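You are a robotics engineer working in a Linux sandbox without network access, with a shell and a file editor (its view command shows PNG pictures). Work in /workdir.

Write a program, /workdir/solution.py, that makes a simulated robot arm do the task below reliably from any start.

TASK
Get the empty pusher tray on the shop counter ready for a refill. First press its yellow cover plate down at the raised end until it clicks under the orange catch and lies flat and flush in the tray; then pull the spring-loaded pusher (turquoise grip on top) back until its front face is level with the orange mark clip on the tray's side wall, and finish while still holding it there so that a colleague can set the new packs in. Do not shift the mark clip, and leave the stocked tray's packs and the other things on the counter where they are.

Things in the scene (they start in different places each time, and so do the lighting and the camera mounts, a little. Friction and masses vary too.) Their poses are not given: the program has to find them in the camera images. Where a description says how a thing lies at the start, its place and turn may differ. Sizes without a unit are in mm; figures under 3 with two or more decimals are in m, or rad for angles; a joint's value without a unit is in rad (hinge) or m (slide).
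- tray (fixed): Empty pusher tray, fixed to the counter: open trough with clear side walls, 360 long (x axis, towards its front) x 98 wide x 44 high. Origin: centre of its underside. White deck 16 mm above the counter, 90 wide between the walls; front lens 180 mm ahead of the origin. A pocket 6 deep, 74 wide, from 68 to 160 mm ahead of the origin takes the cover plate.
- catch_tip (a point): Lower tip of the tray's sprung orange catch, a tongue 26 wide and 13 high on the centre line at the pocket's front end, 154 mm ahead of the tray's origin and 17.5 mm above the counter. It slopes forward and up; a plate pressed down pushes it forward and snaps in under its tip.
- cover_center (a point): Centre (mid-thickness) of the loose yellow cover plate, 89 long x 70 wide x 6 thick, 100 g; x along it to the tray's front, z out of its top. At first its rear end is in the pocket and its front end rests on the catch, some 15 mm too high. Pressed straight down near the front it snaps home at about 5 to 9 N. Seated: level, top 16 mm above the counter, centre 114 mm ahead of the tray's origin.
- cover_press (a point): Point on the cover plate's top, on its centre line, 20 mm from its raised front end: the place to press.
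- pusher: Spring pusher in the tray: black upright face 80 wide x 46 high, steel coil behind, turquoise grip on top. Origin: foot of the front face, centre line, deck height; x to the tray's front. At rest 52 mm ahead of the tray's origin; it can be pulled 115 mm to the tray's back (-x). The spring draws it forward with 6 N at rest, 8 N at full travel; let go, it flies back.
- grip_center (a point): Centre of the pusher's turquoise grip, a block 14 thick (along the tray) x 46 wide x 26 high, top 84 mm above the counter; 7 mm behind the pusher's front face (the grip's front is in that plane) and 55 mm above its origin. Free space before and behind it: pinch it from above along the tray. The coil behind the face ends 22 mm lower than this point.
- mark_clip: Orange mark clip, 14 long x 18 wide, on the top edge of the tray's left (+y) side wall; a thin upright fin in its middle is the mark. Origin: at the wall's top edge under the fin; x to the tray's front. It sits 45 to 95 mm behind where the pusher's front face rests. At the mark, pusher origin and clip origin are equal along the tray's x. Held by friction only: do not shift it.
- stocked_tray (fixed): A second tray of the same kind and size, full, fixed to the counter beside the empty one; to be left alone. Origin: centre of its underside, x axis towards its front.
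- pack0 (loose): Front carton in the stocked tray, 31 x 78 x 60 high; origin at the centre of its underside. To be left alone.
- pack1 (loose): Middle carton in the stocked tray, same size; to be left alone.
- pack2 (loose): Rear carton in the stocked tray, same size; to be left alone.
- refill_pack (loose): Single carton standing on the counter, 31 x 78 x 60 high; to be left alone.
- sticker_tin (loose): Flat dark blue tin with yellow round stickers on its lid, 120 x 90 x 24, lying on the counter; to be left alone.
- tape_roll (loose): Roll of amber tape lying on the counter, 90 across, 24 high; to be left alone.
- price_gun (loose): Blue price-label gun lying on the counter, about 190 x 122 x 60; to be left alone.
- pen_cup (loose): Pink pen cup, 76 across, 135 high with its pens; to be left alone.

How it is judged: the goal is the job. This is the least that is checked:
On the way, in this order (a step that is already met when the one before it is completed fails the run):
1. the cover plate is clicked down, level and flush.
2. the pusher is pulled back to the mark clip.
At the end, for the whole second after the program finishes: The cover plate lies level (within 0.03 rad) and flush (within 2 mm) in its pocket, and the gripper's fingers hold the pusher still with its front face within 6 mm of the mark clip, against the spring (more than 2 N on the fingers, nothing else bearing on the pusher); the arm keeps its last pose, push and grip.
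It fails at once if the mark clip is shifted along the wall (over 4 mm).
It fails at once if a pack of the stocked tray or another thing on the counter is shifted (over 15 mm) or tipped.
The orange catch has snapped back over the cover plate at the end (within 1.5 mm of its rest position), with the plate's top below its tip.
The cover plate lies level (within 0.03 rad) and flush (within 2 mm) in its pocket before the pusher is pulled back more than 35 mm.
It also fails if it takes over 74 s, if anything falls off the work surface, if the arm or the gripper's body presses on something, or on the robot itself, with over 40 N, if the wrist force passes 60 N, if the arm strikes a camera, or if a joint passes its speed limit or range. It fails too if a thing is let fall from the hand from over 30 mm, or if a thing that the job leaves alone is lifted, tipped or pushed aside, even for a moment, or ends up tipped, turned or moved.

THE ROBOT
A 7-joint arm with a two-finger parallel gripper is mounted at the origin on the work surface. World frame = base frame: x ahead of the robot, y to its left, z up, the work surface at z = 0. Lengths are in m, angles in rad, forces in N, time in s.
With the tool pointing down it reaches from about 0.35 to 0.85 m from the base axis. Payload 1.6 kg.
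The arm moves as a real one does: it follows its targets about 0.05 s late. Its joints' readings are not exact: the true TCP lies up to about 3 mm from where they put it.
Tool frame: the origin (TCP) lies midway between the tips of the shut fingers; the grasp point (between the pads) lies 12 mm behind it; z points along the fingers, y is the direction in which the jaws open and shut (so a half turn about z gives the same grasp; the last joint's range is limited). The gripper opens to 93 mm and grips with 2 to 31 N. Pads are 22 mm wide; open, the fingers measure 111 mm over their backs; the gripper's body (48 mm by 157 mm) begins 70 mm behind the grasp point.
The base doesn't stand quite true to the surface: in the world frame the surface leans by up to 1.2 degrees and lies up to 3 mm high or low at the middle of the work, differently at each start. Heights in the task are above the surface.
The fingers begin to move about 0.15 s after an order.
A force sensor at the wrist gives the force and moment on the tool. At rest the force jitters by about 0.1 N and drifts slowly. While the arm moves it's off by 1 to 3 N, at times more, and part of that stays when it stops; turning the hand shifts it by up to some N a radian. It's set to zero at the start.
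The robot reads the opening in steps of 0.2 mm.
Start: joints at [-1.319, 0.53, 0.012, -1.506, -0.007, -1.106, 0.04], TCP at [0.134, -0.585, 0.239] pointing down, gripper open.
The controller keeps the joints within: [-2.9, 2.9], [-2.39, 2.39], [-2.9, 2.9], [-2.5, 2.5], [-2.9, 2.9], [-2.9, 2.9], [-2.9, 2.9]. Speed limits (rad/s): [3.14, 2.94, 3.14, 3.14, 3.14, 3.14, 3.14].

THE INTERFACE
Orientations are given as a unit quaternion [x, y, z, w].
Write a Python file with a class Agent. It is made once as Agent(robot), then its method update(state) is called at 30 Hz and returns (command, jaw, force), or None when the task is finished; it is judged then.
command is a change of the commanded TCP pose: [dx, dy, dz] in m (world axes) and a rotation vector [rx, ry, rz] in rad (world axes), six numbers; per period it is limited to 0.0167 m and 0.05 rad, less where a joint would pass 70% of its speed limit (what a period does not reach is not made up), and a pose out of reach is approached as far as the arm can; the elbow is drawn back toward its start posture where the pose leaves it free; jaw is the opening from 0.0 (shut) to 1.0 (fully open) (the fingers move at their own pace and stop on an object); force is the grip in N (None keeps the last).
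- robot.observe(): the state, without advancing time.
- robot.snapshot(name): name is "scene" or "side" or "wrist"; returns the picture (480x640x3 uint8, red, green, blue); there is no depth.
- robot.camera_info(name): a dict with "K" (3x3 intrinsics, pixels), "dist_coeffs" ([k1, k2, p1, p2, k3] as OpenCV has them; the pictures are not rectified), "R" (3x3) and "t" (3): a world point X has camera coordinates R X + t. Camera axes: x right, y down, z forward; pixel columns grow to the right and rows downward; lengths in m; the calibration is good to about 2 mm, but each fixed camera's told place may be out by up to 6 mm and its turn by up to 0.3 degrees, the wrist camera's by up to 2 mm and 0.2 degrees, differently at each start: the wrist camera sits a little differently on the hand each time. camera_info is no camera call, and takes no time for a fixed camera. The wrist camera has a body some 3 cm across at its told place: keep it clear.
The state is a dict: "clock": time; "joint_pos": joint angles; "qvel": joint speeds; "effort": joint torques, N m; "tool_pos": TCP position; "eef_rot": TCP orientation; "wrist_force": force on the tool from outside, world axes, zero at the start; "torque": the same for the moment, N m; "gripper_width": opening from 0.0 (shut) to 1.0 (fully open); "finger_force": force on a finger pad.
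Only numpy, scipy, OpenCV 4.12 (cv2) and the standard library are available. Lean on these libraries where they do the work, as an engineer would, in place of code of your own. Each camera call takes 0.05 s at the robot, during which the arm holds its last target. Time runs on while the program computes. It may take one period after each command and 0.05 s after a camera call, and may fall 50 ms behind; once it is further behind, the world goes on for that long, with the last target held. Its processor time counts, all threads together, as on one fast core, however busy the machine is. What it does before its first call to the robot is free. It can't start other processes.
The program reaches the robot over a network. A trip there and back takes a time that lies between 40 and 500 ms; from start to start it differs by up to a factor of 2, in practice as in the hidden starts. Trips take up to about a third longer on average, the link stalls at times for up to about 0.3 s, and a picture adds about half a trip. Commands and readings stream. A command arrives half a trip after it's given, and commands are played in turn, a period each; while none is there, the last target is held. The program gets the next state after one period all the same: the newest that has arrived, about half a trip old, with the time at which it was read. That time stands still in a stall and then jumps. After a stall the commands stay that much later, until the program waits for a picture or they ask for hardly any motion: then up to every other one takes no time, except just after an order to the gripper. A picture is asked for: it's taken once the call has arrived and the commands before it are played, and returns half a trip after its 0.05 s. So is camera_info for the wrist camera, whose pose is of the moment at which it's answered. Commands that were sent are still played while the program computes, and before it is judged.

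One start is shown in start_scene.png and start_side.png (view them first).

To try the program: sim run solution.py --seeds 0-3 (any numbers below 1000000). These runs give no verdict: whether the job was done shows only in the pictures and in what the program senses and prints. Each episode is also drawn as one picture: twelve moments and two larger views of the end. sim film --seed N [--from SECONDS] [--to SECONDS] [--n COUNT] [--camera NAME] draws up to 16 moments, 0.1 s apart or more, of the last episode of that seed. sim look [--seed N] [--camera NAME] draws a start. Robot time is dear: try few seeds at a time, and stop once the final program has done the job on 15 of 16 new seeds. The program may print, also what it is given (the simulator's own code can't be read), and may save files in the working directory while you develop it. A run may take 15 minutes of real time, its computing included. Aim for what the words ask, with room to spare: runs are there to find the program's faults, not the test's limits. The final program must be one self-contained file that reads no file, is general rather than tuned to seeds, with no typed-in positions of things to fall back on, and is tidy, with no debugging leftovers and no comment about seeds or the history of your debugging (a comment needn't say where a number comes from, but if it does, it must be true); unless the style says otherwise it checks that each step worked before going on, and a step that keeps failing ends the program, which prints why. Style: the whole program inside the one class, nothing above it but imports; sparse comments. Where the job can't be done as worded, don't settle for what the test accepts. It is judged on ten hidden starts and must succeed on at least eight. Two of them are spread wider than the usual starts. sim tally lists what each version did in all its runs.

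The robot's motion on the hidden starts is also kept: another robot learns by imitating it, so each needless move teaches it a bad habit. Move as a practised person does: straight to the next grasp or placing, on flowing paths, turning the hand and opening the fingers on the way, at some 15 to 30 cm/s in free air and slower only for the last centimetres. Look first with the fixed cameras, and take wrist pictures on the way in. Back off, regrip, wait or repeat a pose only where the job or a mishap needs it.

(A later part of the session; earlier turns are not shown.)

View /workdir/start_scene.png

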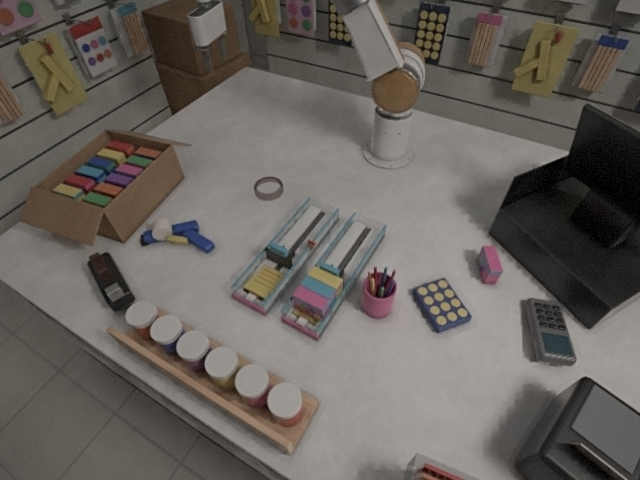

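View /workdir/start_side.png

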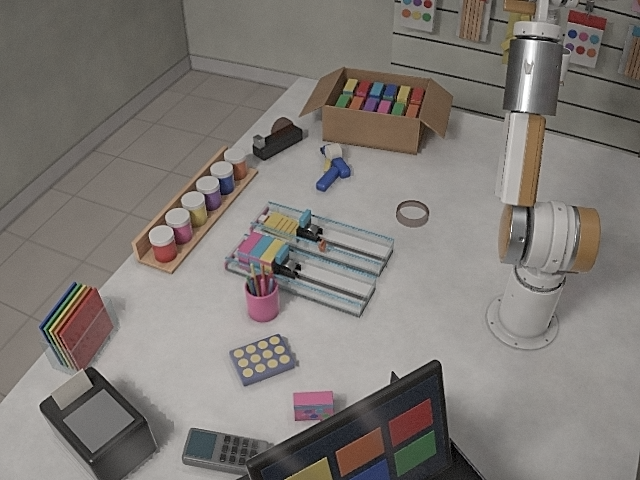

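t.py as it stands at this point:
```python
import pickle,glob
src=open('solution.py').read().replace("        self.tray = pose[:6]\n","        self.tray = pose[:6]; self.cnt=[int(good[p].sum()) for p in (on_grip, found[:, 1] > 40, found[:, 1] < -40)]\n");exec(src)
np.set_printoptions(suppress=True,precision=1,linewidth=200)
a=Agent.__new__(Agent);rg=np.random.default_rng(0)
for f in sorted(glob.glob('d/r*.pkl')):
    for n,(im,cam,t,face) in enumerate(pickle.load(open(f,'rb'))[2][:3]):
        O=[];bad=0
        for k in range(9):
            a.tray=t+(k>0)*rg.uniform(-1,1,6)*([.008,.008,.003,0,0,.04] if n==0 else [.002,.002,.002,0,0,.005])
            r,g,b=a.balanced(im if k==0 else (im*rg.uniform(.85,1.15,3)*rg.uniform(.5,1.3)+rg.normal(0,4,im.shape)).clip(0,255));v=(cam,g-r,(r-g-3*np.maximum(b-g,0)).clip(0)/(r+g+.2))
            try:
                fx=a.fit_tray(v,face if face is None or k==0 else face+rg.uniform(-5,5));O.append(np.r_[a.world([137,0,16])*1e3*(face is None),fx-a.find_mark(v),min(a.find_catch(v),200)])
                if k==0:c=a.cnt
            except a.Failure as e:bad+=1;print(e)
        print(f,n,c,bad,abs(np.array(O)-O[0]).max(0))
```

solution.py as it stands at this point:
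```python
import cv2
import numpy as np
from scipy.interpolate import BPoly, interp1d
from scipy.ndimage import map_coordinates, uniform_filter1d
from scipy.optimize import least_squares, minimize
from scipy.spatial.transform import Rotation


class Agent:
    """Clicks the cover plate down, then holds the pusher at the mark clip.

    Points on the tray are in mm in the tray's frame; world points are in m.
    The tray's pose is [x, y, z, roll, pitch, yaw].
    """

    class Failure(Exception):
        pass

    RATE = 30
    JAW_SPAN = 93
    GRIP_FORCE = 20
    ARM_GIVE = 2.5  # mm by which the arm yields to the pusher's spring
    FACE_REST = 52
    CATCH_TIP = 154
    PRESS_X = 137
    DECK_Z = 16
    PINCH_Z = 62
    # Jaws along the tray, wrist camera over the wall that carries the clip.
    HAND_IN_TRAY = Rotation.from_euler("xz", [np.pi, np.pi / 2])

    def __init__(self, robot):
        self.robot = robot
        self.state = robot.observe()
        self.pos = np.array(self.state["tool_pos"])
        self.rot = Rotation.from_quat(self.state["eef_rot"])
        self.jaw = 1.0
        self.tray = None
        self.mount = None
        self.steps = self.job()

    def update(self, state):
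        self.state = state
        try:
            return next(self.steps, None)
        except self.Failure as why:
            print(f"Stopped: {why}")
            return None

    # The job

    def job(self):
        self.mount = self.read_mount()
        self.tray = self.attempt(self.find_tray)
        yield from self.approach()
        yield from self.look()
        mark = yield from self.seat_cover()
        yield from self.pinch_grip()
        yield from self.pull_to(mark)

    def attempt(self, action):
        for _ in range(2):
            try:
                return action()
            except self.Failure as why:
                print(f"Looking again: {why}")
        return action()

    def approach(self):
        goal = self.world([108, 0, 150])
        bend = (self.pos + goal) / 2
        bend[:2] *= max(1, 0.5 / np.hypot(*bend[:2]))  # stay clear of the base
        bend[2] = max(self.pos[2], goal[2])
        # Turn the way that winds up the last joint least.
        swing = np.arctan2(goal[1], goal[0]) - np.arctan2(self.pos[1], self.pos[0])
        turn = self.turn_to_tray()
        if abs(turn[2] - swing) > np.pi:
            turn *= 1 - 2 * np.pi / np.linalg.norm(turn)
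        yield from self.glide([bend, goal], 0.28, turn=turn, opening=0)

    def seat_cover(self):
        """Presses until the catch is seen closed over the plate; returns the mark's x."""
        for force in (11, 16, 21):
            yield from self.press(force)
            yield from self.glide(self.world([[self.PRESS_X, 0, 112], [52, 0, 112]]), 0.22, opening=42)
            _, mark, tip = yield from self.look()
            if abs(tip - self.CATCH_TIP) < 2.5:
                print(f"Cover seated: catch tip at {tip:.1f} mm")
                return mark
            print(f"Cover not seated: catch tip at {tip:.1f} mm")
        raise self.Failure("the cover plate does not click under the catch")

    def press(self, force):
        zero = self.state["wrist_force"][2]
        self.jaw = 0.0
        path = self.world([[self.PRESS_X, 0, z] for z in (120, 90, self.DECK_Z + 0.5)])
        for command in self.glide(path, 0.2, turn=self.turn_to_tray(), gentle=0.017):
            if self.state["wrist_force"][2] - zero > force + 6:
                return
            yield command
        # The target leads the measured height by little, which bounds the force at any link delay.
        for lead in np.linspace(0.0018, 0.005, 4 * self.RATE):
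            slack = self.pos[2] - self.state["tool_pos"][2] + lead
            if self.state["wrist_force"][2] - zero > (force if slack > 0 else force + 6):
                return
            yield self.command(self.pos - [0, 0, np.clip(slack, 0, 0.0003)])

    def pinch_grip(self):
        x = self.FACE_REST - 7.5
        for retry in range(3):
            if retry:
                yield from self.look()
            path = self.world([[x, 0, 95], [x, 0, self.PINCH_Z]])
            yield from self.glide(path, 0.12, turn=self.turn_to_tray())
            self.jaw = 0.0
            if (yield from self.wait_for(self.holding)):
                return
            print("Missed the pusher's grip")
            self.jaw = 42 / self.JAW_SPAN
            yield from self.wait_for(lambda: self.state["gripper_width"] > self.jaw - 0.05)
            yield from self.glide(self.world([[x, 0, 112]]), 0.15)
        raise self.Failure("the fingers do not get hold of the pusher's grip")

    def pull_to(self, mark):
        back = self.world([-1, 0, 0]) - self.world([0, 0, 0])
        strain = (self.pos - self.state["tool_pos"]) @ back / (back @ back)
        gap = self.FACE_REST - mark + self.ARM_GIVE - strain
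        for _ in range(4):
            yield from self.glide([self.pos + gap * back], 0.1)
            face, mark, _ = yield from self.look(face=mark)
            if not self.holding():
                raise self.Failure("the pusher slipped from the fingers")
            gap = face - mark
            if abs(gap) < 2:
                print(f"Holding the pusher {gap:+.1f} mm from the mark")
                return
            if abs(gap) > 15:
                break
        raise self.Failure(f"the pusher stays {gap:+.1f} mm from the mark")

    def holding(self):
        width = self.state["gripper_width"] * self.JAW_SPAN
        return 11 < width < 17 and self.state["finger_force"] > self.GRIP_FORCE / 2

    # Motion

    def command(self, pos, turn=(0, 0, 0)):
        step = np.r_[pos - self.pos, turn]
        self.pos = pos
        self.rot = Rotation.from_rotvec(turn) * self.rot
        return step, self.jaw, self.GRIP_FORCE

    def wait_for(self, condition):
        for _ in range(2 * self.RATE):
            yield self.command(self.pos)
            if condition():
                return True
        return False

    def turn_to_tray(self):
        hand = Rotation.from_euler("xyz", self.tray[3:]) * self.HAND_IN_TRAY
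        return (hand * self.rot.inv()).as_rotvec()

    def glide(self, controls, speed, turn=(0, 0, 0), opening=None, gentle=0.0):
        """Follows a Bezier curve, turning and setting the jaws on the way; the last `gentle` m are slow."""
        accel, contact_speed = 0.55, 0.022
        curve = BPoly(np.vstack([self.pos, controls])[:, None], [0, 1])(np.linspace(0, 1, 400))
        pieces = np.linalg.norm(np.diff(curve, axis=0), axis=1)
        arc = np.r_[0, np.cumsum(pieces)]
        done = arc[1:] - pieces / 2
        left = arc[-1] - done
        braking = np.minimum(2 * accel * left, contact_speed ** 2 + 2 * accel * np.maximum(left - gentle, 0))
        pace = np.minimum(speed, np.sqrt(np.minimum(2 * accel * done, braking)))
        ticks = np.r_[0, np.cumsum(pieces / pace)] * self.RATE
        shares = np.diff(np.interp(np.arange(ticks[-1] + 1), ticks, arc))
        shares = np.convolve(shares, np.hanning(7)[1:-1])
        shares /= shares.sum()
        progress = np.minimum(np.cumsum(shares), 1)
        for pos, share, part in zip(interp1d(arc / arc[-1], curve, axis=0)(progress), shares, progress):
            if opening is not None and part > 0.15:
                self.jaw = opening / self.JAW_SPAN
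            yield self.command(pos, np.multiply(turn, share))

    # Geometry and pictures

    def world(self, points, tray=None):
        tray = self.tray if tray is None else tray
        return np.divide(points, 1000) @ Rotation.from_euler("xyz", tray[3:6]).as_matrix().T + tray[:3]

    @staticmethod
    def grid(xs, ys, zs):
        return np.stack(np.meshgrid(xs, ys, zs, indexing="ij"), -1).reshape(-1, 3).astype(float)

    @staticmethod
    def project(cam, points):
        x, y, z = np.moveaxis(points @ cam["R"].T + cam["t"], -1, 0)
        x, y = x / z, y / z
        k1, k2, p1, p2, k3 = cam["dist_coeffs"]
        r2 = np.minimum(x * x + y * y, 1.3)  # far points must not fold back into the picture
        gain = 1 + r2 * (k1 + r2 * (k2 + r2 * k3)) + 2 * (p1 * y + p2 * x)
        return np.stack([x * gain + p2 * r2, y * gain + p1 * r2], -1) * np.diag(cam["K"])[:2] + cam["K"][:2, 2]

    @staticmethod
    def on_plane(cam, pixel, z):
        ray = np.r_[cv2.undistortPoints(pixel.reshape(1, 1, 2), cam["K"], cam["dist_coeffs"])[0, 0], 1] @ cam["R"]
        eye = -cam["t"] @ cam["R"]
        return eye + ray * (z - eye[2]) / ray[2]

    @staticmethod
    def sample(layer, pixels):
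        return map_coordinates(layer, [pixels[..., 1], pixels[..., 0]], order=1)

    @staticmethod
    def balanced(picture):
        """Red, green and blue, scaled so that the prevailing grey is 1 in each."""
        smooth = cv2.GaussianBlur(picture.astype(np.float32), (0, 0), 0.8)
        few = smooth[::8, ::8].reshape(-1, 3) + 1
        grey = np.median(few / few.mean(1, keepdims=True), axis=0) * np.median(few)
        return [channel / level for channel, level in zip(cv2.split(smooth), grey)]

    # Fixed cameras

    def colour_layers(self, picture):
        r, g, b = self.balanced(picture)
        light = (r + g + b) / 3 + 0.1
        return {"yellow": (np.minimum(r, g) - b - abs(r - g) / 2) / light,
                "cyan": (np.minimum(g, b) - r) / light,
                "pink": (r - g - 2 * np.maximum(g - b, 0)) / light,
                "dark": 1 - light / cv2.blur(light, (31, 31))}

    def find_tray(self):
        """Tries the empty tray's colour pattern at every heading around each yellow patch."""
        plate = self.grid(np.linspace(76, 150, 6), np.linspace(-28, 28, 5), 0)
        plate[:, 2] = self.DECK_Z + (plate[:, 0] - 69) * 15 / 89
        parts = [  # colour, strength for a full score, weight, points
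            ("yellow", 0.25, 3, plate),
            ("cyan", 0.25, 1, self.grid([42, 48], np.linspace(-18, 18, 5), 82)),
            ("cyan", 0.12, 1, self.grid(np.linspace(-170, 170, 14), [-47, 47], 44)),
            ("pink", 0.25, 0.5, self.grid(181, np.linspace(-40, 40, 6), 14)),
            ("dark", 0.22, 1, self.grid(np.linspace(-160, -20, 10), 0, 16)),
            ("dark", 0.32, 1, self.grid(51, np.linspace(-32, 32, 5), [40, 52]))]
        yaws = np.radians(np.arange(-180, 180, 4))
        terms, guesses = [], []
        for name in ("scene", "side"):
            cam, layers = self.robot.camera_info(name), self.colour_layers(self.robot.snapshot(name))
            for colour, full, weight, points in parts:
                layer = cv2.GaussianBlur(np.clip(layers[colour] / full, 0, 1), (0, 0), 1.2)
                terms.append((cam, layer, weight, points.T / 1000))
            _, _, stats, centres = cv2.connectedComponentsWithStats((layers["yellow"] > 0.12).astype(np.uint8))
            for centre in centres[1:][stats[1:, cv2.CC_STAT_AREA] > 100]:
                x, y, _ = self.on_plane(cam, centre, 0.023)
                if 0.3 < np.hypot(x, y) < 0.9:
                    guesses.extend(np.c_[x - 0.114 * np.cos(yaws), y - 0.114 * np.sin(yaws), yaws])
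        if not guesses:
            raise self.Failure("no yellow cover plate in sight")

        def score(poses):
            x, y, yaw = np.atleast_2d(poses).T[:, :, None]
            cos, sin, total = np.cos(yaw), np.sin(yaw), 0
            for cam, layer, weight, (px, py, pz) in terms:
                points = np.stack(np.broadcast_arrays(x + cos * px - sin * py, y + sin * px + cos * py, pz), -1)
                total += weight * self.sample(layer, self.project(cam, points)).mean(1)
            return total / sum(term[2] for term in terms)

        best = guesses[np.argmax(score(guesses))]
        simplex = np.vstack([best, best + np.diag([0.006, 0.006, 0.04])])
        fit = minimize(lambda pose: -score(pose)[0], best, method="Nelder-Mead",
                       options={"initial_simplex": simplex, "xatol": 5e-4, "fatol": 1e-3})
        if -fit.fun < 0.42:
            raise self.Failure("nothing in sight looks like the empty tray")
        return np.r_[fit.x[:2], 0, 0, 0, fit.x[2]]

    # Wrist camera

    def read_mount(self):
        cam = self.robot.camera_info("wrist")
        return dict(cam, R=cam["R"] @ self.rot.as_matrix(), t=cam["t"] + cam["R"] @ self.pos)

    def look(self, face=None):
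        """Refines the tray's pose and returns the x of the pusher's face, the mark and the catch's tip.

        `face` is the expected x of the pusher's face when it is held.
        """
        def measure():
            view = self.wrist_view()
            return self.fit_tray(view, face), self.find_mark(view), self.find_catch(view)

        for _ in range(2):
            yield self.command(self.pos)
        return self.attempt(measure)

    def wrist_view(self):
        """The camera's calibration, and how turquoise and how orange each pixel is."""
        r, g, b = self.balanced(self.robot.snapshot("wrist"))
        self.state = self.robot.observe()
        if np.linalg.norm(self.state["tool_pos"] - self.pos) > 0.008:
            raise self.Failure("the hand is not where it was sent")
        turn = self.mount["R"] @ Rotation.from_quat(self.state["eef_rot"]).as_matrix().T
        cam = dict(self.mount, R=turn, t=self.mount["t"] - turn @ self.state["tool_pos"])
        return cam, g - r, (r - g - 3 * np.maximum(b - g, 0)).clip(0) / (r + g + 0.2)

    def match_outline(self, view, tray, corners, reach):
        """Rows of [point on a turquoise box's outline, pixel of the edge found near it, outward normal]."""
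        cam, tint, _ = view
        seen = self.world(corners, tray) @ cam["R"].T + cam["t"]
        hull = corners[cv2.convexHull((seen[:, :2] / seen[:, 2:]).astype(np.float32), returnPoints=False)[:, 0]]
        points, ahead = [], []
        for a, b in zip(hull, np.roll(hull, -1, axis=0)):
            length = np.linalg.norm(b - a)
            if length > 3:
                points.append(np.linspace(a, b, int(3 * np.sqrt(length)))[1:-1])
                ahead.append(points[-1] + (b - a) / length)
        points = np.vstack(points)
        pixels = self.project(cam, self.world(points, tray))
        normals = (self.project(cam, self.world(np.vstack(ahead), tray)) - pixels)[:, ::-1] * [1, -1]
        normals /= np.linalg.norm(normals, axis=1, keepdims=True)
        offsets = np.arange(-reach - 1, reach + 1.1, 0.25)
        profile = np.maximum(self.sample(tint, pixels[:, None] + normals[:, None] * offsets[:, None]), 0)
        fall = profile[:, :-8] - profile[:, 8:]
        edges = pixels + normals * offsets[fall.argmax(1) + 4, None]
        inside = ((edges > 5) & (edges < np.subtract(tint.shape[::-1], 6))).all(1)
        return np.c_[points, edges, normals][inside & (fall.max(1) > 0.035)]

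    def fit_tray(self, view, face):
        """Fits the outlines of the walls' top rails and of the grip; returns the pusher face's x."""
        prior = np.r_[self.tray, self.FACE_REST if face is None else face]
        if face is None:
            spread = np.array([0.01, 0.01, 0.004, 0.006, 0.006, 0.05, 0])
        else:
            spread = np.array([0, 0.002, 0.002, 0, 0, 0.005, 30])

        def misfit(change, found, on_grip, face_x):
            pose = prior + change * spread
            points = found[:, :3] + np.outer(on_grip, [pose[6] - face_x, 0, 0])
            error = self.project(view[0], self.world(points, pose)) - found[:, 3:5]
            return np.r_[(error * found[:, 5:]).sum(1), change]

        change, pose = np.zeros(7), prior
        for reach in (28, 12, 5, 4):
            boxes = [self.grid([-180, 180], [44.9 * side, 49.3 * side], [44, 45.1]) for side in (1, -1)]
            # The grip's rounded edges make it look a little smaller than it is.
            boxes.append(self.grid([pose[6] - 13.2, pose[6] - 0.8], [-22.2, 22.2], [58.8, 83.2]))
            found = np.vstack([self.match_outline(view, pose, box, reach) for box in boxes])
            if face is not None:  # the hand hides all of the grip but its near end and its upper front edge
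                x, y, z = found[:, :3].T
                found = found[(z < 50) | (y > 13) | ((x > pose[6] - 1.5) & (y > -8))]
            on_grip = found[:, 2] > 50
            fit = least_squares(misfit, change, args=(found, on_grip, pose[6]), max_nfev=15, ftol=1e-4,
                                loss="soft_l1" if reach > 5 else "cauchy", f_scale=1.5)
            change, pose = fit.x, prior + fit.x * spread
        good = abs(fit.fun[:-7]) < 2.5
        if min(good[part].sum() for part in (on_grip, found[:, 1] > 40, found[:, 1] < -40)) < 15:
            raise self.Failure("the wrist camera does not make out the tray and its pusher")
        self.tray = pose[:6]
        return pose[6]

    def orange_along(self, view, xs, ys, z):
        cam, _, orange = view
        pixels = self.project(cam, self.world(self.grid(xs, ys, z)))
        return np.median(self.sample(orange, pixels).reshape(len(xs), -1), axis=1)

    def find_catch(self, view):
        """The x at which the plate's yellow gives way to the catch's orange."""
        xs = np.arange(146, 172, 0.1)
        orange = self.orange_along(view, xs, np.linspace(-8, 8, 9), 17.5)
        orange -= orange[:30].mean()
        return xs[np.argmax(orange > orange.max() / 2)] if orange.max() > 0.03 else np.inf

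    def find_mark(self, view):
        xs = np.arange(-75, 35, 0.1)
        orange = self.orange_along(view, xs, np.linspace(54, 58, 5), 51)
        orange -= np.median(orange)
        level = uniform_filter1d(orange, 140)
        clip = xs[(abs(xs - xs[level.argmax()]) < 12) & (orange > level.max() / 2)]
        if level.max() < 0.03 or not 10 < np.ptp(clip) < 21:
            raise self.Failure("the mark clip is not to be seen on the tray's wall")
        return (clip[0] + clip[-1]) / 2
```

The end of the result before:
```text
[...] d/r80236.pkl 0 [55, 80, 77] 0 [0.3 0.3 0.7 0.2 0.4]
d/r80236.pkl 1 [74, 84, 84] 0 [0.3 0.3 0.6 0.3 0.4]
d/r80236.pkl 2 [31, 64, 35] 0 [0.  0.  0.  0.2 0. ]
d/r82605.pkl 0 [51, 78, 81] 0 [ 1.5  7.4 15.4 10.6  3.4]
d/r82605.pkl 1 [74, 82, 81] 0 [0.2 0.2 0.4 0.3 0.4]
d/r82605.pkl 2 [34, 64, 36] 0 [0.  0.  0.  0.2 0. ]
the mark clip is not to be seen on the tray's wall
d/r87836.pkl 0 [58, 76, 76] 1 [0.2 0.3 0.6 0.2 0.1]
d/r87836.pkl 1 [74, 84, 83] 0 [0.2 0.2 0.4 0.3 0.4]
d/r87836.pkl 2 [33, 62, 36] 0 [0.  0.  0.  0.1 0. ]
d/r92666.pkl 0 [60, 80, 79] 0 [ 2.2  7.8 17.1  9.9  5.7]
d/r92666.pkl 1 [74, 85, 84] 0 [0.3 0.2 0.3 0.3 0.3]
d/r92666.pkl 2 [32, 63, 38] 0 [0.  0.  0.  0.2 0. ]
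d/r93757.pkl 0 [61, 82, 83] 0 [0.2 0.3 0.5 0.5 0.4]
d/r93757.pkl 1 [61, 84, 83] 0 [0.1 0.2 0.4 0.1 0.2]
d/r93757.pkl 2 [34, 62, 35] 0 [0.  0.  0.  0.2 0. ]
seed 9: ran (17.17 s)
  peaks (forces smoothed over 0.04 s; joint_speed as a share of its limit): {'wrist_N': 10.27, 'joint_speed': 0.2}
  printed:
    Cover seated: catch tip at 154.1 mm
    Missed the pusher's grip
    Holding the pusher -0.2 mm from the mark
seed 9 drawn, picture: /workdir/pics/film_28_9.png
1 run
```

```bash
cd /workdir; python3 - <<'E'
s=open('solution.py').read()
def R(a,b):
    global s
    assert s.count(a)==1,a
    s=s.replace(a,b)
R("def misfit(change, found, on_grip, face_x):","def misfit(change, found, on_grip, face_x, restraint):")
R(".sum(1), change]",".sum(1), change * restraint]")
R("        for reach in (28, 12, 5, 4):\n","        for reach in (50, 25, 12, 5, 4) if face is None else (25, 10, 4):\n            restraint = [1, 1, 10, 10, 10, 1, 1] if reach > 20 else 1  # no tilting while matches may be wrong\n")
R("args=(found, on_grip, pose[6]), max_nfev=15, ftol=1e-4,\n                                loss","args=(found, on_grip, pose[6], restraint), max_nfev=15,\n                                ftol=1e-3, loss")
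R('''        if min(good[part].sum() for part in (on_grip, found[:, 1] > 40, found[:, 1] < -40)) < 15:
''','''        support = min(good[part].sum() for part in (on_grip, found[:, 1] > 40, found[:, 1] < -40))
        if support < (30 if face is None else 15) or abs(pose[3:5]).max() > 0.06:
''')
open('solution.py','w').write(s)
E
sed -i 's/range(9)/range(16)/; s/\[.008,.008,.003,0,0,.04\]/[.012,.012,.003,0,0,.05]/' t.py; python3 t.py
```

```text
d/r28204.pkl 0 [64, 80, 81] 0 [0.4 0.3 0.7 0.4 0.5]
d/r28204.pkl 1 [67, 82, 81] 0 [0.3 0.3 0.6 0.2 0.3]
d/r28204.pkl 2 [33, 62, 35] 0 [0.  0.  0.  0.3 0. ]
d/r36036.pkl 0 [64, 76, 77] 0 [0.5 0.5 0.5 0.5 0.7]
d/r36036.pkl 1 [74, 85, 82] 0 [0.2 0.2 0.7 0.2 0.5]
d/r36036.pkl 2 [32, 62, 35] 0 [0.  0.  0.  0.2 0. ]
d/r48488.pkl 0 [53, 80, 82] 0 [0.5 0.4 0.8 0.7 0.9]
d/r48488.pkl 1 [74, 83, 81] 0 [0.2 0.2 0.4 0.3 0.3]
d/r48488.pkl 2 [35, 64, 32] 0 [0.  0.  0.  0.2 0. ]
d/r62452.pkl 0 [55, 78, 81] 0 [0.4 0.5 0.5 0.8 0.4]
d/r62452.pkl 1 [74, 82, 83] 0 [0.2 0.4 0.6 0.4 0.5]
d/r62452.pkl 2 [32, 64, 31] 0 [0.  0.  0.  0.3 0. ]
d/r80236.pkl 0 [55, 80, 77] 0 [0.6 0.4 0.6 0.7 0.7]
d/r80236.pkl 1 [74, 84, 83] 0 [0.3 0.2 0.7 0.4 0.5]
d/r80236.pkl 2 [31, 64, 35] 0 [0.  0.  0.  0.4 0. ]
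d/r82605.pkl 0 [51, 78, 81] 0 [0.4 0.2 0.6 0.3 0.5]
d/r82605.pkl 1 [74, 82, 81] 0 [0.3 0.3 0.4 0.3 0.4]
d/r82605.pkl 2 [34, 64, 36] 0 [0.  0.  0.  0.4 0. ]
d/r87836.pkl 0 [58, 76, 76] 0 [0.4 0.2 0.7 0.3 0.6]
d/r87836.pkl 1 [74, 84, 83] 0 [0.3 0.3 0.7 0.3 0.5]
d/r87836.pkl 2 [32, 62, 36] 0 [0.  0.  0.  0.3 0. ]
d/r92666.pkl 0 [60, 80, 79] 0 [0.4 0.3 1.1 0.5 0.9]
d/r92666.pkl 1 [74, 85, 84] 0 [0.3 0.4 0.4 0.2 0.3]
d/r92666.pkl 2 [32, 63, 38] 0 [0.  0.  0.  0.2 0. ]
d/r93757.pkl 0 [61, 82, 83] 0 [0.6 0.4 0.7 0.7 0.9]
d/r93757.pkl 1 [64, 84, 83] 0 [0.3 0.3 0.5 0.3 1. ]
d/r93757.pkl 2 [35, 62, 35] 0 [0.  0.  0.  0.3 0. ]
```

```bash
cd /workdir; sed -n 50,150p solution.py; sed -n '/def fit_tray/,$p' solution.py; sim run solution.py --seeds 100-107
```

```text

    def job(self):
        self.mount = self.read_mount()
        self.tray = self.attempt(self.find_tray)
        yield from self.approach()
        yield from self.look()
        mark = yield from self.seat_cover()
        yield from self.pinch_grip()
        yield from self.pull_to(mark)

    def attempt(self, action):
        for _ in range(2):
            try:
                return action()
            except self.Failure as why:
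                print(f"Looking again: {why}")
        return action()

    def approach(self):
        goal = self.world([108, 0, 150])
        bend = (self.pos + goal) / 2
        bend[:2] *= max(1, 0.5 / np.hypot(*bend[:2]))  # stay clear of the base
        bend[2] = max(self.pos[2], goal[2])
        # Turn the way that winds up the last joint least.
        swing = np.arctan2(goal[1], goal[0]) - np.arctan2(self.pos[1], self.pos[0])
        turn = self.turn_to_tray()
        if abs(turn[2] - swing) > np.pi:
            turn *= 1 - 2 * np.pi / np.linalg.norm(turn)
        yield from self.glide([bend, goal], 0.28, turn=turn, opening=0)

    def seat_cover(self):
        """Presses until the catch is seen closed over the plate; returns the mark's x."""
        for force in (11, 16, 21):
            yield from self.press(force)
            yield from self.glide(self.world([[self.PRESS_X, 0, 112], [52, 0, 112]]), 0.22, opening=42)
            _, mark, tip = yield from self.look()
            if abs(tip - self.CATCH_TIP) < 2.5:
                print(f"Cover seated: catch tip at {tip:.1f} mm")
                return mark
            print(f"Cover not seated: catch tip at {tip:.1f} mm")
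        raise self.Failure("the cover plate does not click under the catch")

    def press(self, force):
        zero = self.state["wrist_force"][2]
        self.jaw = 0.0
        path = self.world([[self.PRESS_X, 0, z] for z in (120, 90, self.DECK_Z + 0.5)])
        for command in self.glide(path, 0.2, turn=self.turn_to_tray(), gentle=0.017):
            if self.state["wrist_force"][2] - zero > force + 6:
                return
            yield command
        # The target leads the measured height by little, which bounds the force at any link delay.
        for lead in np.linspace(0.0018, 0.005, 4 * self.RATE):
            slack = self.pos[2] - self.state["tool_pos"][2] + lead
            if self.state["wrist_force"][2] - zero > (force if slack > 0 else force + 6):
                return
            yield self.command(self.pos - [0, 0, np.clip(slack, 0, 0.0003)])

    def pinch_grip(self):
        x = self.FACE_REST - 7.5
        for retry in range(3):
            if retry:
                yield from self.look()
            path = self.world([[x, 0, 95], [x, 0, self.PINCH_Z]])
            yield from self.glide(path, 0.12, turn=self.turn_to_tray())
            self.jaw = 0.0
            if (yield from self.wait_for(self.holding)):
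                return
            print("Missed the pusher's grip")
            self.jaw = 42 / self.JAW_SPAN
            yield from self.wait_for(lambda: self.state["gripper_width"] > self.jaw - 0.05)
            yield from self.glide(self.world([[x, 0, 112]]), 0.15)
        raise self.Failure("the fingers do not get hold of the pusher's grip")

    def pull_to(self, mark):
        back = self.world([-1, 0, 0]) - self.world([0, 0, 0])
        strain = (self.pos - self.state["tool_pos"]) @ back / (back @ back)
        gap = self.FACE_REST - mark + self.ARM_GIVE - strain
        for _ in range(4):
            yield from self.glide([self.pos + gap * back], 0.1)
            face, mark, _ = yield from self.look(face=mark)
            if not self.holding():
                raise self.Failure("the pusher slipped from the fingers")
            gap = face - mark
            if abs(gap) < 2:
                print(f"Holding the pusher {gap:+.1f} mm from the mark")
                return
            if abs(gap) > 15:
                break
        raise self.Failure(f"the pusher stays {gap:+.1f} mm from the mark")

    def holding(self):
        width = self.state["gripper_width"] * self.JAW_SPAN
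        return 11 < width < 17 and self.state["finger_force"] > self.GRIP_FORCE / 2

    # Motion

    def command(self, pos, turn=(0, 0, 0)):
        step = np.r_[pos - self.pos, turn]
        self.pos = pos
        self.rot = Rotation.from_rotvec(turn) * self.rot
        return step, self.jaw, self.GRIP_FORCE
    def fit_tray(self, view, face):
        """Fits the outlines of the walls' top rails and of the grip; returns the pusher face's x."""
        prior = np.r_[self.tray, self.FACE_REST if face is None else face]
        if face is None:
            spread = np.array([0.01, 0.01, 0.004, 0.006, 0.006, 0.05, 0])
        else:
            spread = np.array([0, 0.002, 0.002, 0, 0, 0.005, 30])

        def misfit(change, found, on_grip, face_x, restraint):
            pose = prior + change * spread
            points = found[:, :3] + np.outer(on_grip, [pose[6] - face_x, 0, 0])
            error = self.project(view[0], self.world(points, pose)) - found[:, 3:5]
            return np.r_[(error * found[:, 5:]).sum(1), change * restraint]

        change, pose = np.zeros(7), prior
        for reach in (50, 25, 12, 5, 4) if face is None else (25, 10, 4):
            restraint = [1, 1, 10, 10, 10, 1, 1] if reach > 20 else 1  # no tilting while matches may be wrong
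            boxes = [self.grid([-180, 180], [44.9 * side, 49.3 * side], [44, 45.1]) for side in (1, -1)]
            # The grip's rounded edges make it look a little smaller than it is.
            boxes.append(self.grid([pose[6] - 13.2, pose[6] - 0.8], [-22.2, 22.2], [58.8, 83.2]))
            found = np.vstack([self.match_outline(view, pose, box, reach) for box in boxes])
            if face is not None:  # the hand hides all of the grip but its near end and its upper front edge
                x, y, z = found[:, :3].T
                found = found[(z < 50) | (y > 13) | ((x > pose[6] - 1.5) & (y > -8))]
            on_grip = found[:, 2] > 50
            fit = least_squares(misfit, change, args=(found, on_grip, pose[6], restraint), max_nfev=15,
                                ftol=1e-3, loss="soft_l1" if reach > 5 else "cauchy", f_scale=1.5)
            change, pose = fit.x, prior + fit.x * spread
        good = abs(fit.fun[:-7]) < 2.5
        support = min(good[part].sum() for part in (on_grip, found[:, 1] > 40, found[:, 1] < -40))
        if support < (30 if face is None else 15) or abs(pose[3:5]).max() > 0.06:
            raise self.Failure("the wrist camera does not make out the tray and its pusher")
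        self.tray = pose[:6]
        return pose[6]

    def orange_along(self, view, xs, ys, z):
        cam, _, orange = view
        pixels = self.project(cam, self.world(self.grid(xs, ys, z)))
        return np.median(self.sample(orange, pixels).reshape(len(xs), -1), axis=1)

    def find_catch(self, view):
        """The x at which the plate's yellow gives way to the catch's orange."""
        xs = np.arange(146, 172, 0.1)
        orange = self.orange_along(view, xs, np.linspace(-8, 8, 9), 17.5)
        orange -= orange[:30].mean()
        return xs[np.argmax(orange > orange.max() / 2)] if orange.max() > 0.03 else np.inf

    def find_mark(self, view):
        xs = np.arange(-75, 35, 0.1)
        orange = self.orange_along(view, xs, np.linspace(54, 58, 5), 51)
        orange -= np.median(orange)
        level = uniform_filter1d(orange, 140)
        clip = xs[(abs(xs - xs[level.argmax()]) < 12) & (orange > level.max() / 2)]
        if level.max() < 0.03 or not 10 < np.ptp(clip) < 21:
            raise self.Failure("the mark clip is not to be seen on the tray's wall")
        return (clip[0] + clip[-1]) / 2
seed 100: ran (12.76 s, 0.1 s of it while the program computed)
  peaks (forces smoothed over 0.04 s; joint_speed as a share of its limit): {'wrist_N': 11.16, 'joint_speed': 0.17}
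  printed:
    Cover seated: catch tip at 154.2 mm
    Holding the pusher -1.3 mm from the mark
seed 101: ran (12.38 s)
  peaks (forces smoothed over 0.04 s; joint_speed as a share of its limit): {'wrist_N': 9.56, 'joint_speed': 0.2}
  printed:
    Cover seated: catch tip at 154.3 mm
    Holding the pusher -0.7 mm from the mark
seed 102: ran (12.37 s, 0.12 s of it while the program computed)
  peaks (forces smoothed over 0.04 s; joint_speed as a share of its limit): {'wrist_N': 21.91, 'joint_speed': 0.15}
  printed:
    Cover seated: catch tip at 154.0 mm
    Holding the pusher -0.4 mm from the mark
seed 103: ran (12.15 s, 0.05 s of it while the program computed)
  peaks (forces smoothed over 0.04 s; joint_speed as a share of its limit): {'wrist_N': 11.67, 'joint_speed': 0.22}
  printed:
    Cover seated: catch tip at 154.2 mm
    Holding the pusher +1.6 mm from the mark
seed 104: ran (13.21 s)
  peaks (forces smoothed over 0.04 s; joint_speed as a share of its limit): {'wrist_N': 15.79, 'joint_speed': 0.16}
  printed:
    Cover seated: catch tip at 154.4 mm
    Holding the pusher +0.1 mm from the mark
seed 105: ran (12.87 s)
  peaks (forces smoothed over 0.04 s; joint_speed as a share of its limit): {'wrist_N': 10.36, 'joint_speed': 0.17}
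  printed:
    Cover seated: catch tip at 154.5 mm
    Holding the pusher +0.8 mm from the mark
seed 106: ran (12.37 s)
  peaks (forces smoothed over 0.04 s; joint_speed as a share of its limit): {'wrist_N': 18.78, 'joint_speed': 0.18}
  printed:
    Cover seated: catch tip at 154.2 mm
    Holding the pusher -0.3 mm from the mark
seed 107: ran (12.75 s)
  peaks (forces smoothed over 0.04 s; joint_speed as a share of its limit): {'wrist_N': 15.51, 'joint_speed': 0.17}
  printed:
    Cover seated: catch tip at 154.3 mm
    Holding the pusher +0.5 mm from the mark
seed 100 drawn, picture: /workdir/pics/film_36_100.png
seed 101 drawn, picture: /workdir/pics/film_36_101.png
seed 102 drawn, picture: /workdir/pics/film_36_102.png
seed 103 drawn, picture: /workdir/pics/film_36_103.png
seed 104 drawn, picture: /workdir/pics/film_36_104.png
seed 105 drawn, picture: /workdir/pics/film_36_105.png
seed 106 drawn, picture: /workdir/pics/film_36_106.png
seed 107 drawn, picture: /workdir/pics/film_36_107.png
8 run
```

```bash
cd /workdir; python3 - <<'E'
s=open('solution.py').read()
a='''            if self.state["wrist_force"][2] - zero > force + 6:
                return
'''
b="            yield command\n"
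assert s.count(a+b)==1
open('solution.py','w').write(s.replace(a+b,b+a))
E
sim run solution.py --seeds 200-207 | grep -v -e drawn -e printed | sed 's/peaks.*: {/{/'; sim run solution.py --seeds 208-215 | grep -v -e drawn -e printed| sed 's/peaks.*: {/{/'
python3 - <<'E'
import cv2,glob,numpy as np
T=[cv2.resize(cv2.imread(glob.glob(f'/workdir/pics/film_*_{s}.png')[0])[675:],(666,250),interpolation=cv2.INTER_AREA) for s in range(200,216)];T+=[T[0]*0]*2
cv2.imwrite('/workdir/z.png',np.vstack([np.hstack(T[i:i+3]) for i in range(0,18,3)]))
E
```

View /workdir/z.png

```text
seed 200: ran (12.19 s)
  {'wrist_N': 13.53, 'joint_speed': 0.17}
    Cover seated: catch tip at 154.3 mm
    Holding the pusher -0.7 mm from the mark
seed 201: ran (12.9 s)
  {'wrist_N': 14.35, 'joint_speed': 0.18}
    Cover seated: catch tip at 154.3 mm
    Holding the pusher +0.9 mm from the mark
seed 202: ran (13.17 s, 0.05 s of it while the program computed)
  {'wrist_N': 15.44, 'joint_speed': 0.17}
    Cover seated: catch tip at 154.3 mm
    Holding the pusher +0.2 mm from the mark
seed 203: ran (12.24 s)
  {'wrist_N': 23.01, 'joint_speed': 0.15}
    Cover seated: catch tip at 154.3 mm
    Holding the pusher +0.9 mm from the mark
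seed 204: ran (12.58 s)
  {'wrist_N': 16.77, 'joint_speed': 0.15}
    Cover seated: catch tip at 154.3 mm
    Holding the pusher -0.1 mm from the mark
seed 205: ran (13.73 s, 0.05 s of it while the program computed)
  {'wrist_N': 18.35, 'joint_speed': 0.16}
    Cover seated: catch tip at 154.5 mm
    Holding the pusher -0.3 mm from the mark
seed 206: ran (13.17 s)
  {'wrist_N': 10.13, 'joint_speed': 0.17}
    Cover seated: catch tip at 154.1 mm
    Holding the pusher +0.1 mm from the mark
seed 207: ran (13.62 s)
  {'wrist_N': 13.72, 'joint_speed': 0.15}
    Cover seated: catch tip at 154.3 mm
    Holding the pusher -0.5 mm from the mark
8 run
seed 208: ran (13.67 s, 0.06 s of it while the program computed)
  {'wrist_N': 16.27, 'joint_speed': 0.17}
    Cover seated: catch tip at 154.4 mm
    Holding the pusher +0.3 mm from the mark
seed 209: ran (13.38 s, 0.17 s of it while the program computed)
  {'wrist_N': 21.29, 'joint_speed': 0.17}
    Cover seated: catch tip at 154.5 mm
    Holding the pusher -0.4 mm from the mark
seed 210: ran (13.33 s)
  {'wrist_N': 15.34, 'joint_speed': 0.27}
    Cover seated: catch tip at 154.4 mm
    Holding the pusher +0.8 mm from the mark
seed 211: ran (14.46 s)
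  {'wrist_N': 15.41, 'joint_speed': 0.17}
    Cover seated: catch tip at 154.6 mm
    Holding the pusher -0.7 mm from the mark
seed 212: ran (11.96 s)
  {'wrist_N': 11.18, 'joint_speed': 0.2}
    Cover seated: catch tip at 154.1 mm
    Holding the pusher +0.1 mm from the mark
seed 213: ran (11.67 s)
  {'wrist_N': 11.03, 'joint_speed': 0.22}
    Cover seated: catch tip at 154.6 mm
    Holding the pusher -0.1 mm from the mark
seed 214: ran (13.37 s)
  {'wrist_N': 17.76, 'joint_speed': 0.17}
    Cover seated: catch tip at 154.1 mm
    Holding the pusher +1.0 mm from the mark
seed 215: ran (13.51 s, 0.05 s of it while the program computed)
  {'wrist_N': 17.16, 'joint_speed': 0.15}
    Cover seated: catch tip at 154.2 mm
    Holding the pusher +0.0 mm from the mark
8 run
```

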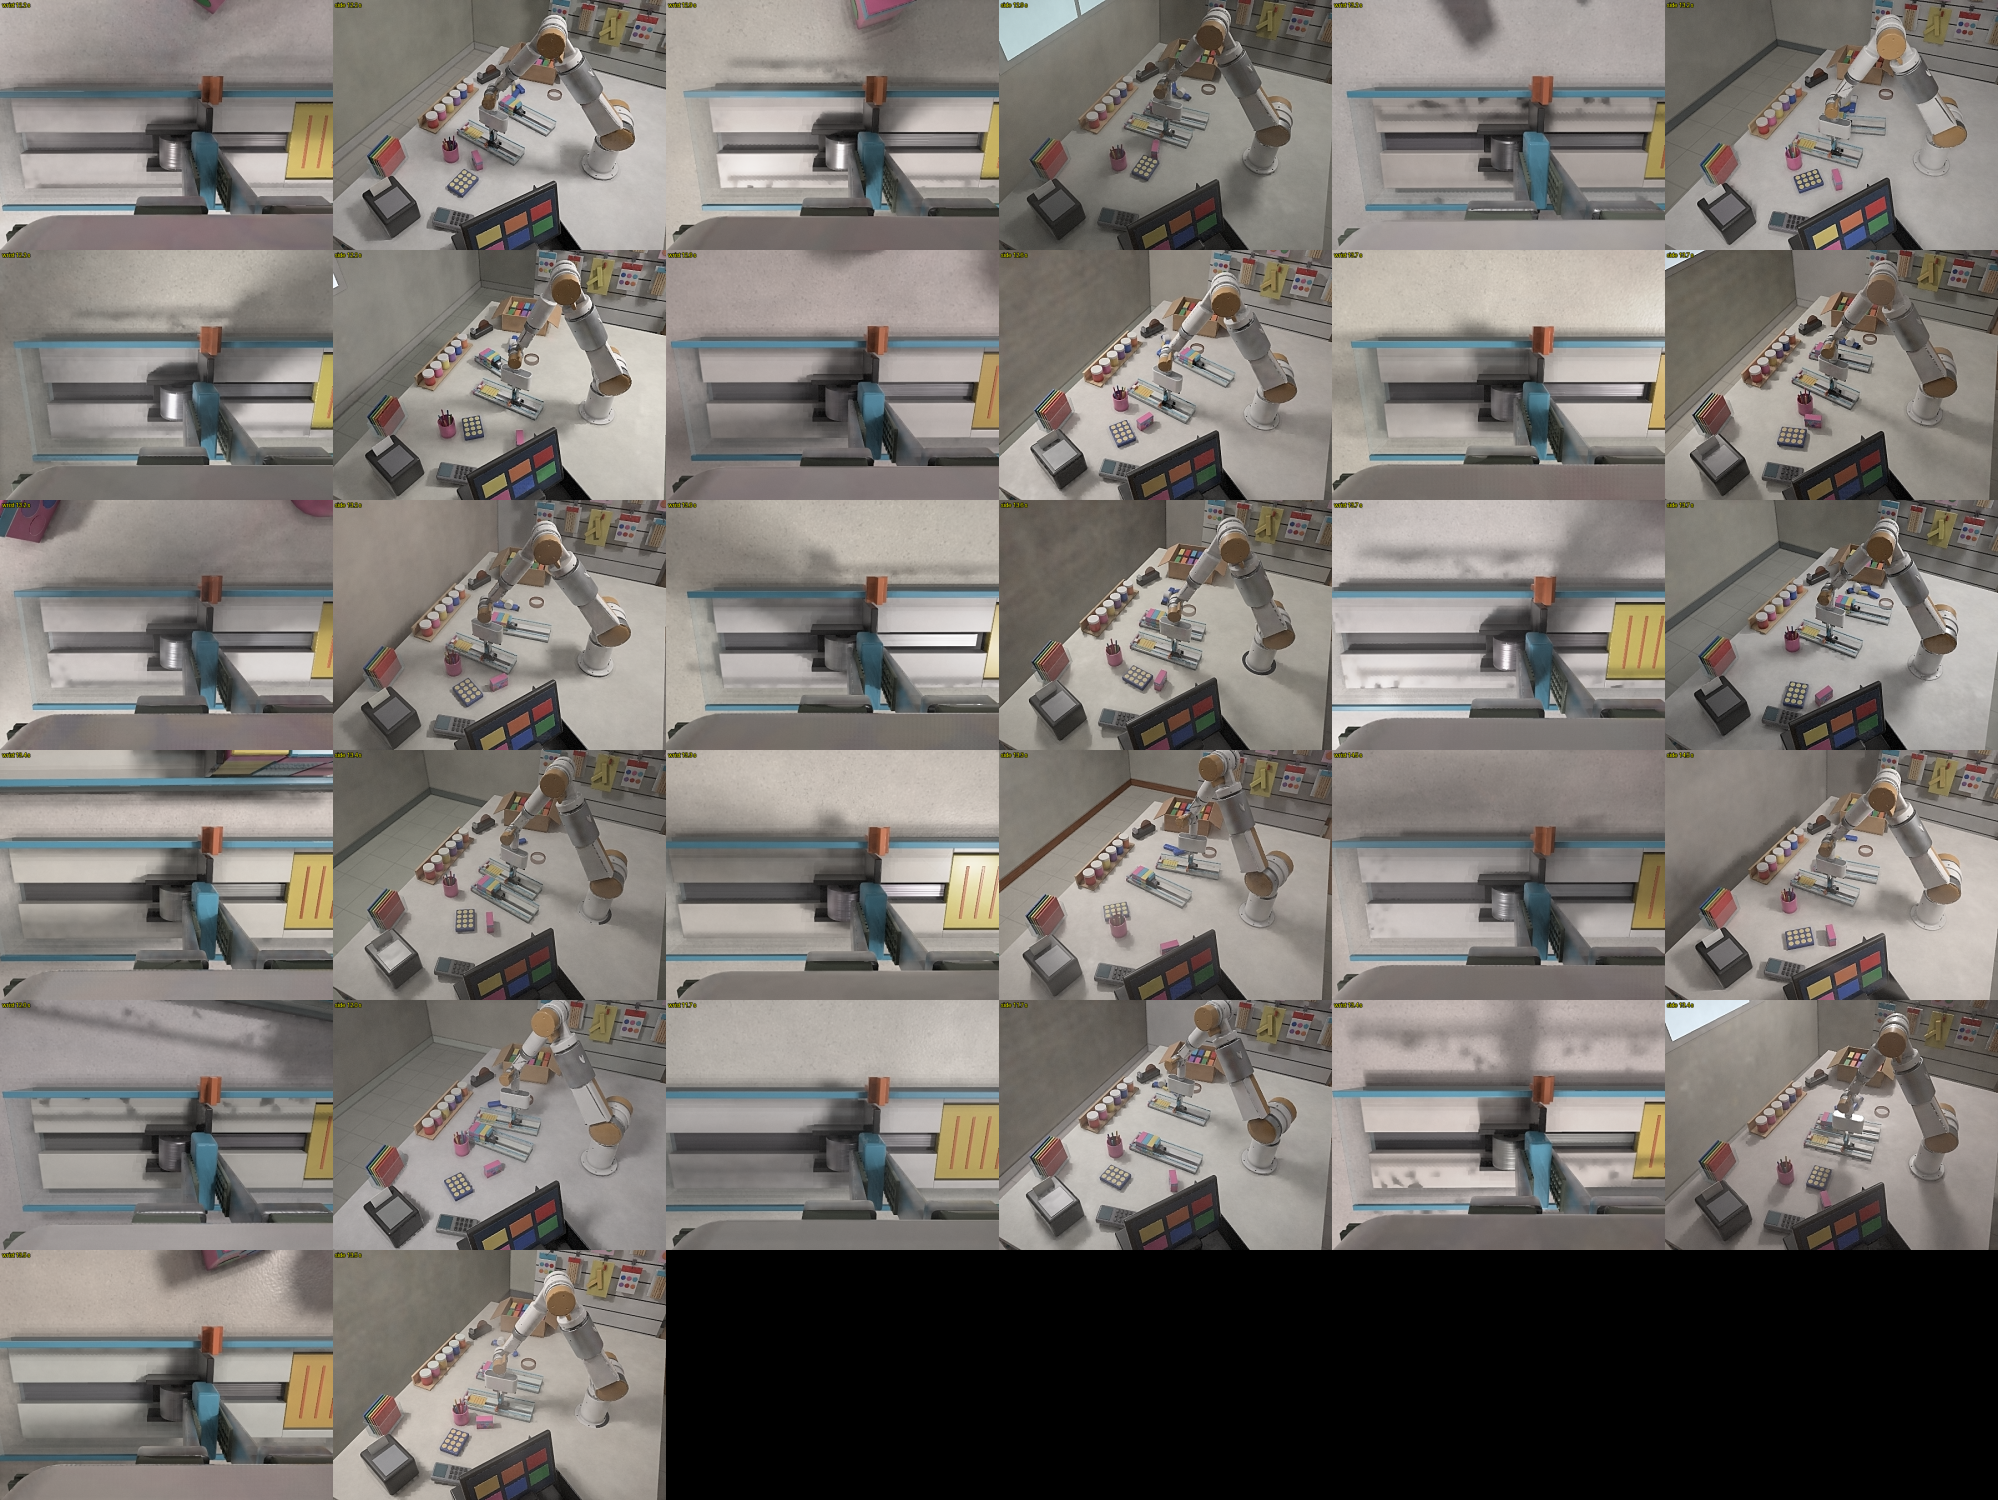

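```bash
cd /workdir; f=$(sim film --seed 206 --from 4 --to 12 --n 6 --camera side | grep -o '/workdir/[^ ]*png'); cp $f z.png; sim tally; rm -f probe.py coarse.py ex.py cal.py dev.py inj.py ov.py t.py tr.py z.py wrap.txt w.png; rm -rf d __pycache__
```

View /workdir/z.png

```text
version 1, probe.py: 1 runs, on seeds 0; peak wrist force 0 N, highest fall 0 mm, largest shift of a thing to be left alone 0 mm
version 2, probe.py: 15 runs, on seeds 1-15; peak wrist force 0 N, highest fall 0 mm, largest shift of a thing to be left alone 0 mm
version 3, ex.py: 1 runs, on seeds 0; peak wrist force 27 N, highest fall 0 mm, largest shift of a thing to be left alone 0 mm
version 4, dev.py: 4 runs, on seeds 0-3; peak wrist force 27 N, highest fall 0 mm, largest shift of a thing to be left alone 0 mm
version 5, dev.py: 6 runs, on seeds 3-8; peak wrist force 20 N, highest fall 0 mm, largest shift of a thing to be left alone 0 mm
version 6, inj.py: 1 runs, on seeds 9; peak wrist force 10 N, highest fall 0 mm, largest shift of a thing to be left alone 0 mm
version 7, solution.py: 8 runs, on seeds 100-107; peak wrist force 22 N, highest fall 0 mm, largest shift of a thing to be left alone 0 mm
version 8, solution.py as it stands: 16 runs, on seeds 200-215; peak wrist force 23 N, highest fall 0 mm, largest shift of a thing to be left alone 0 mm
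```

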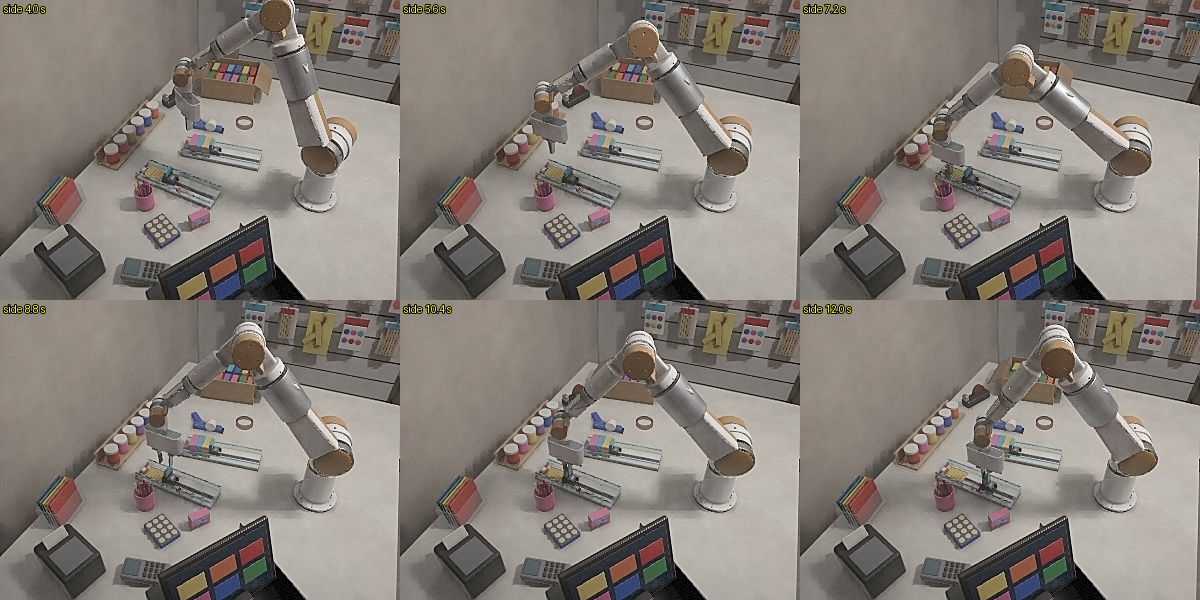

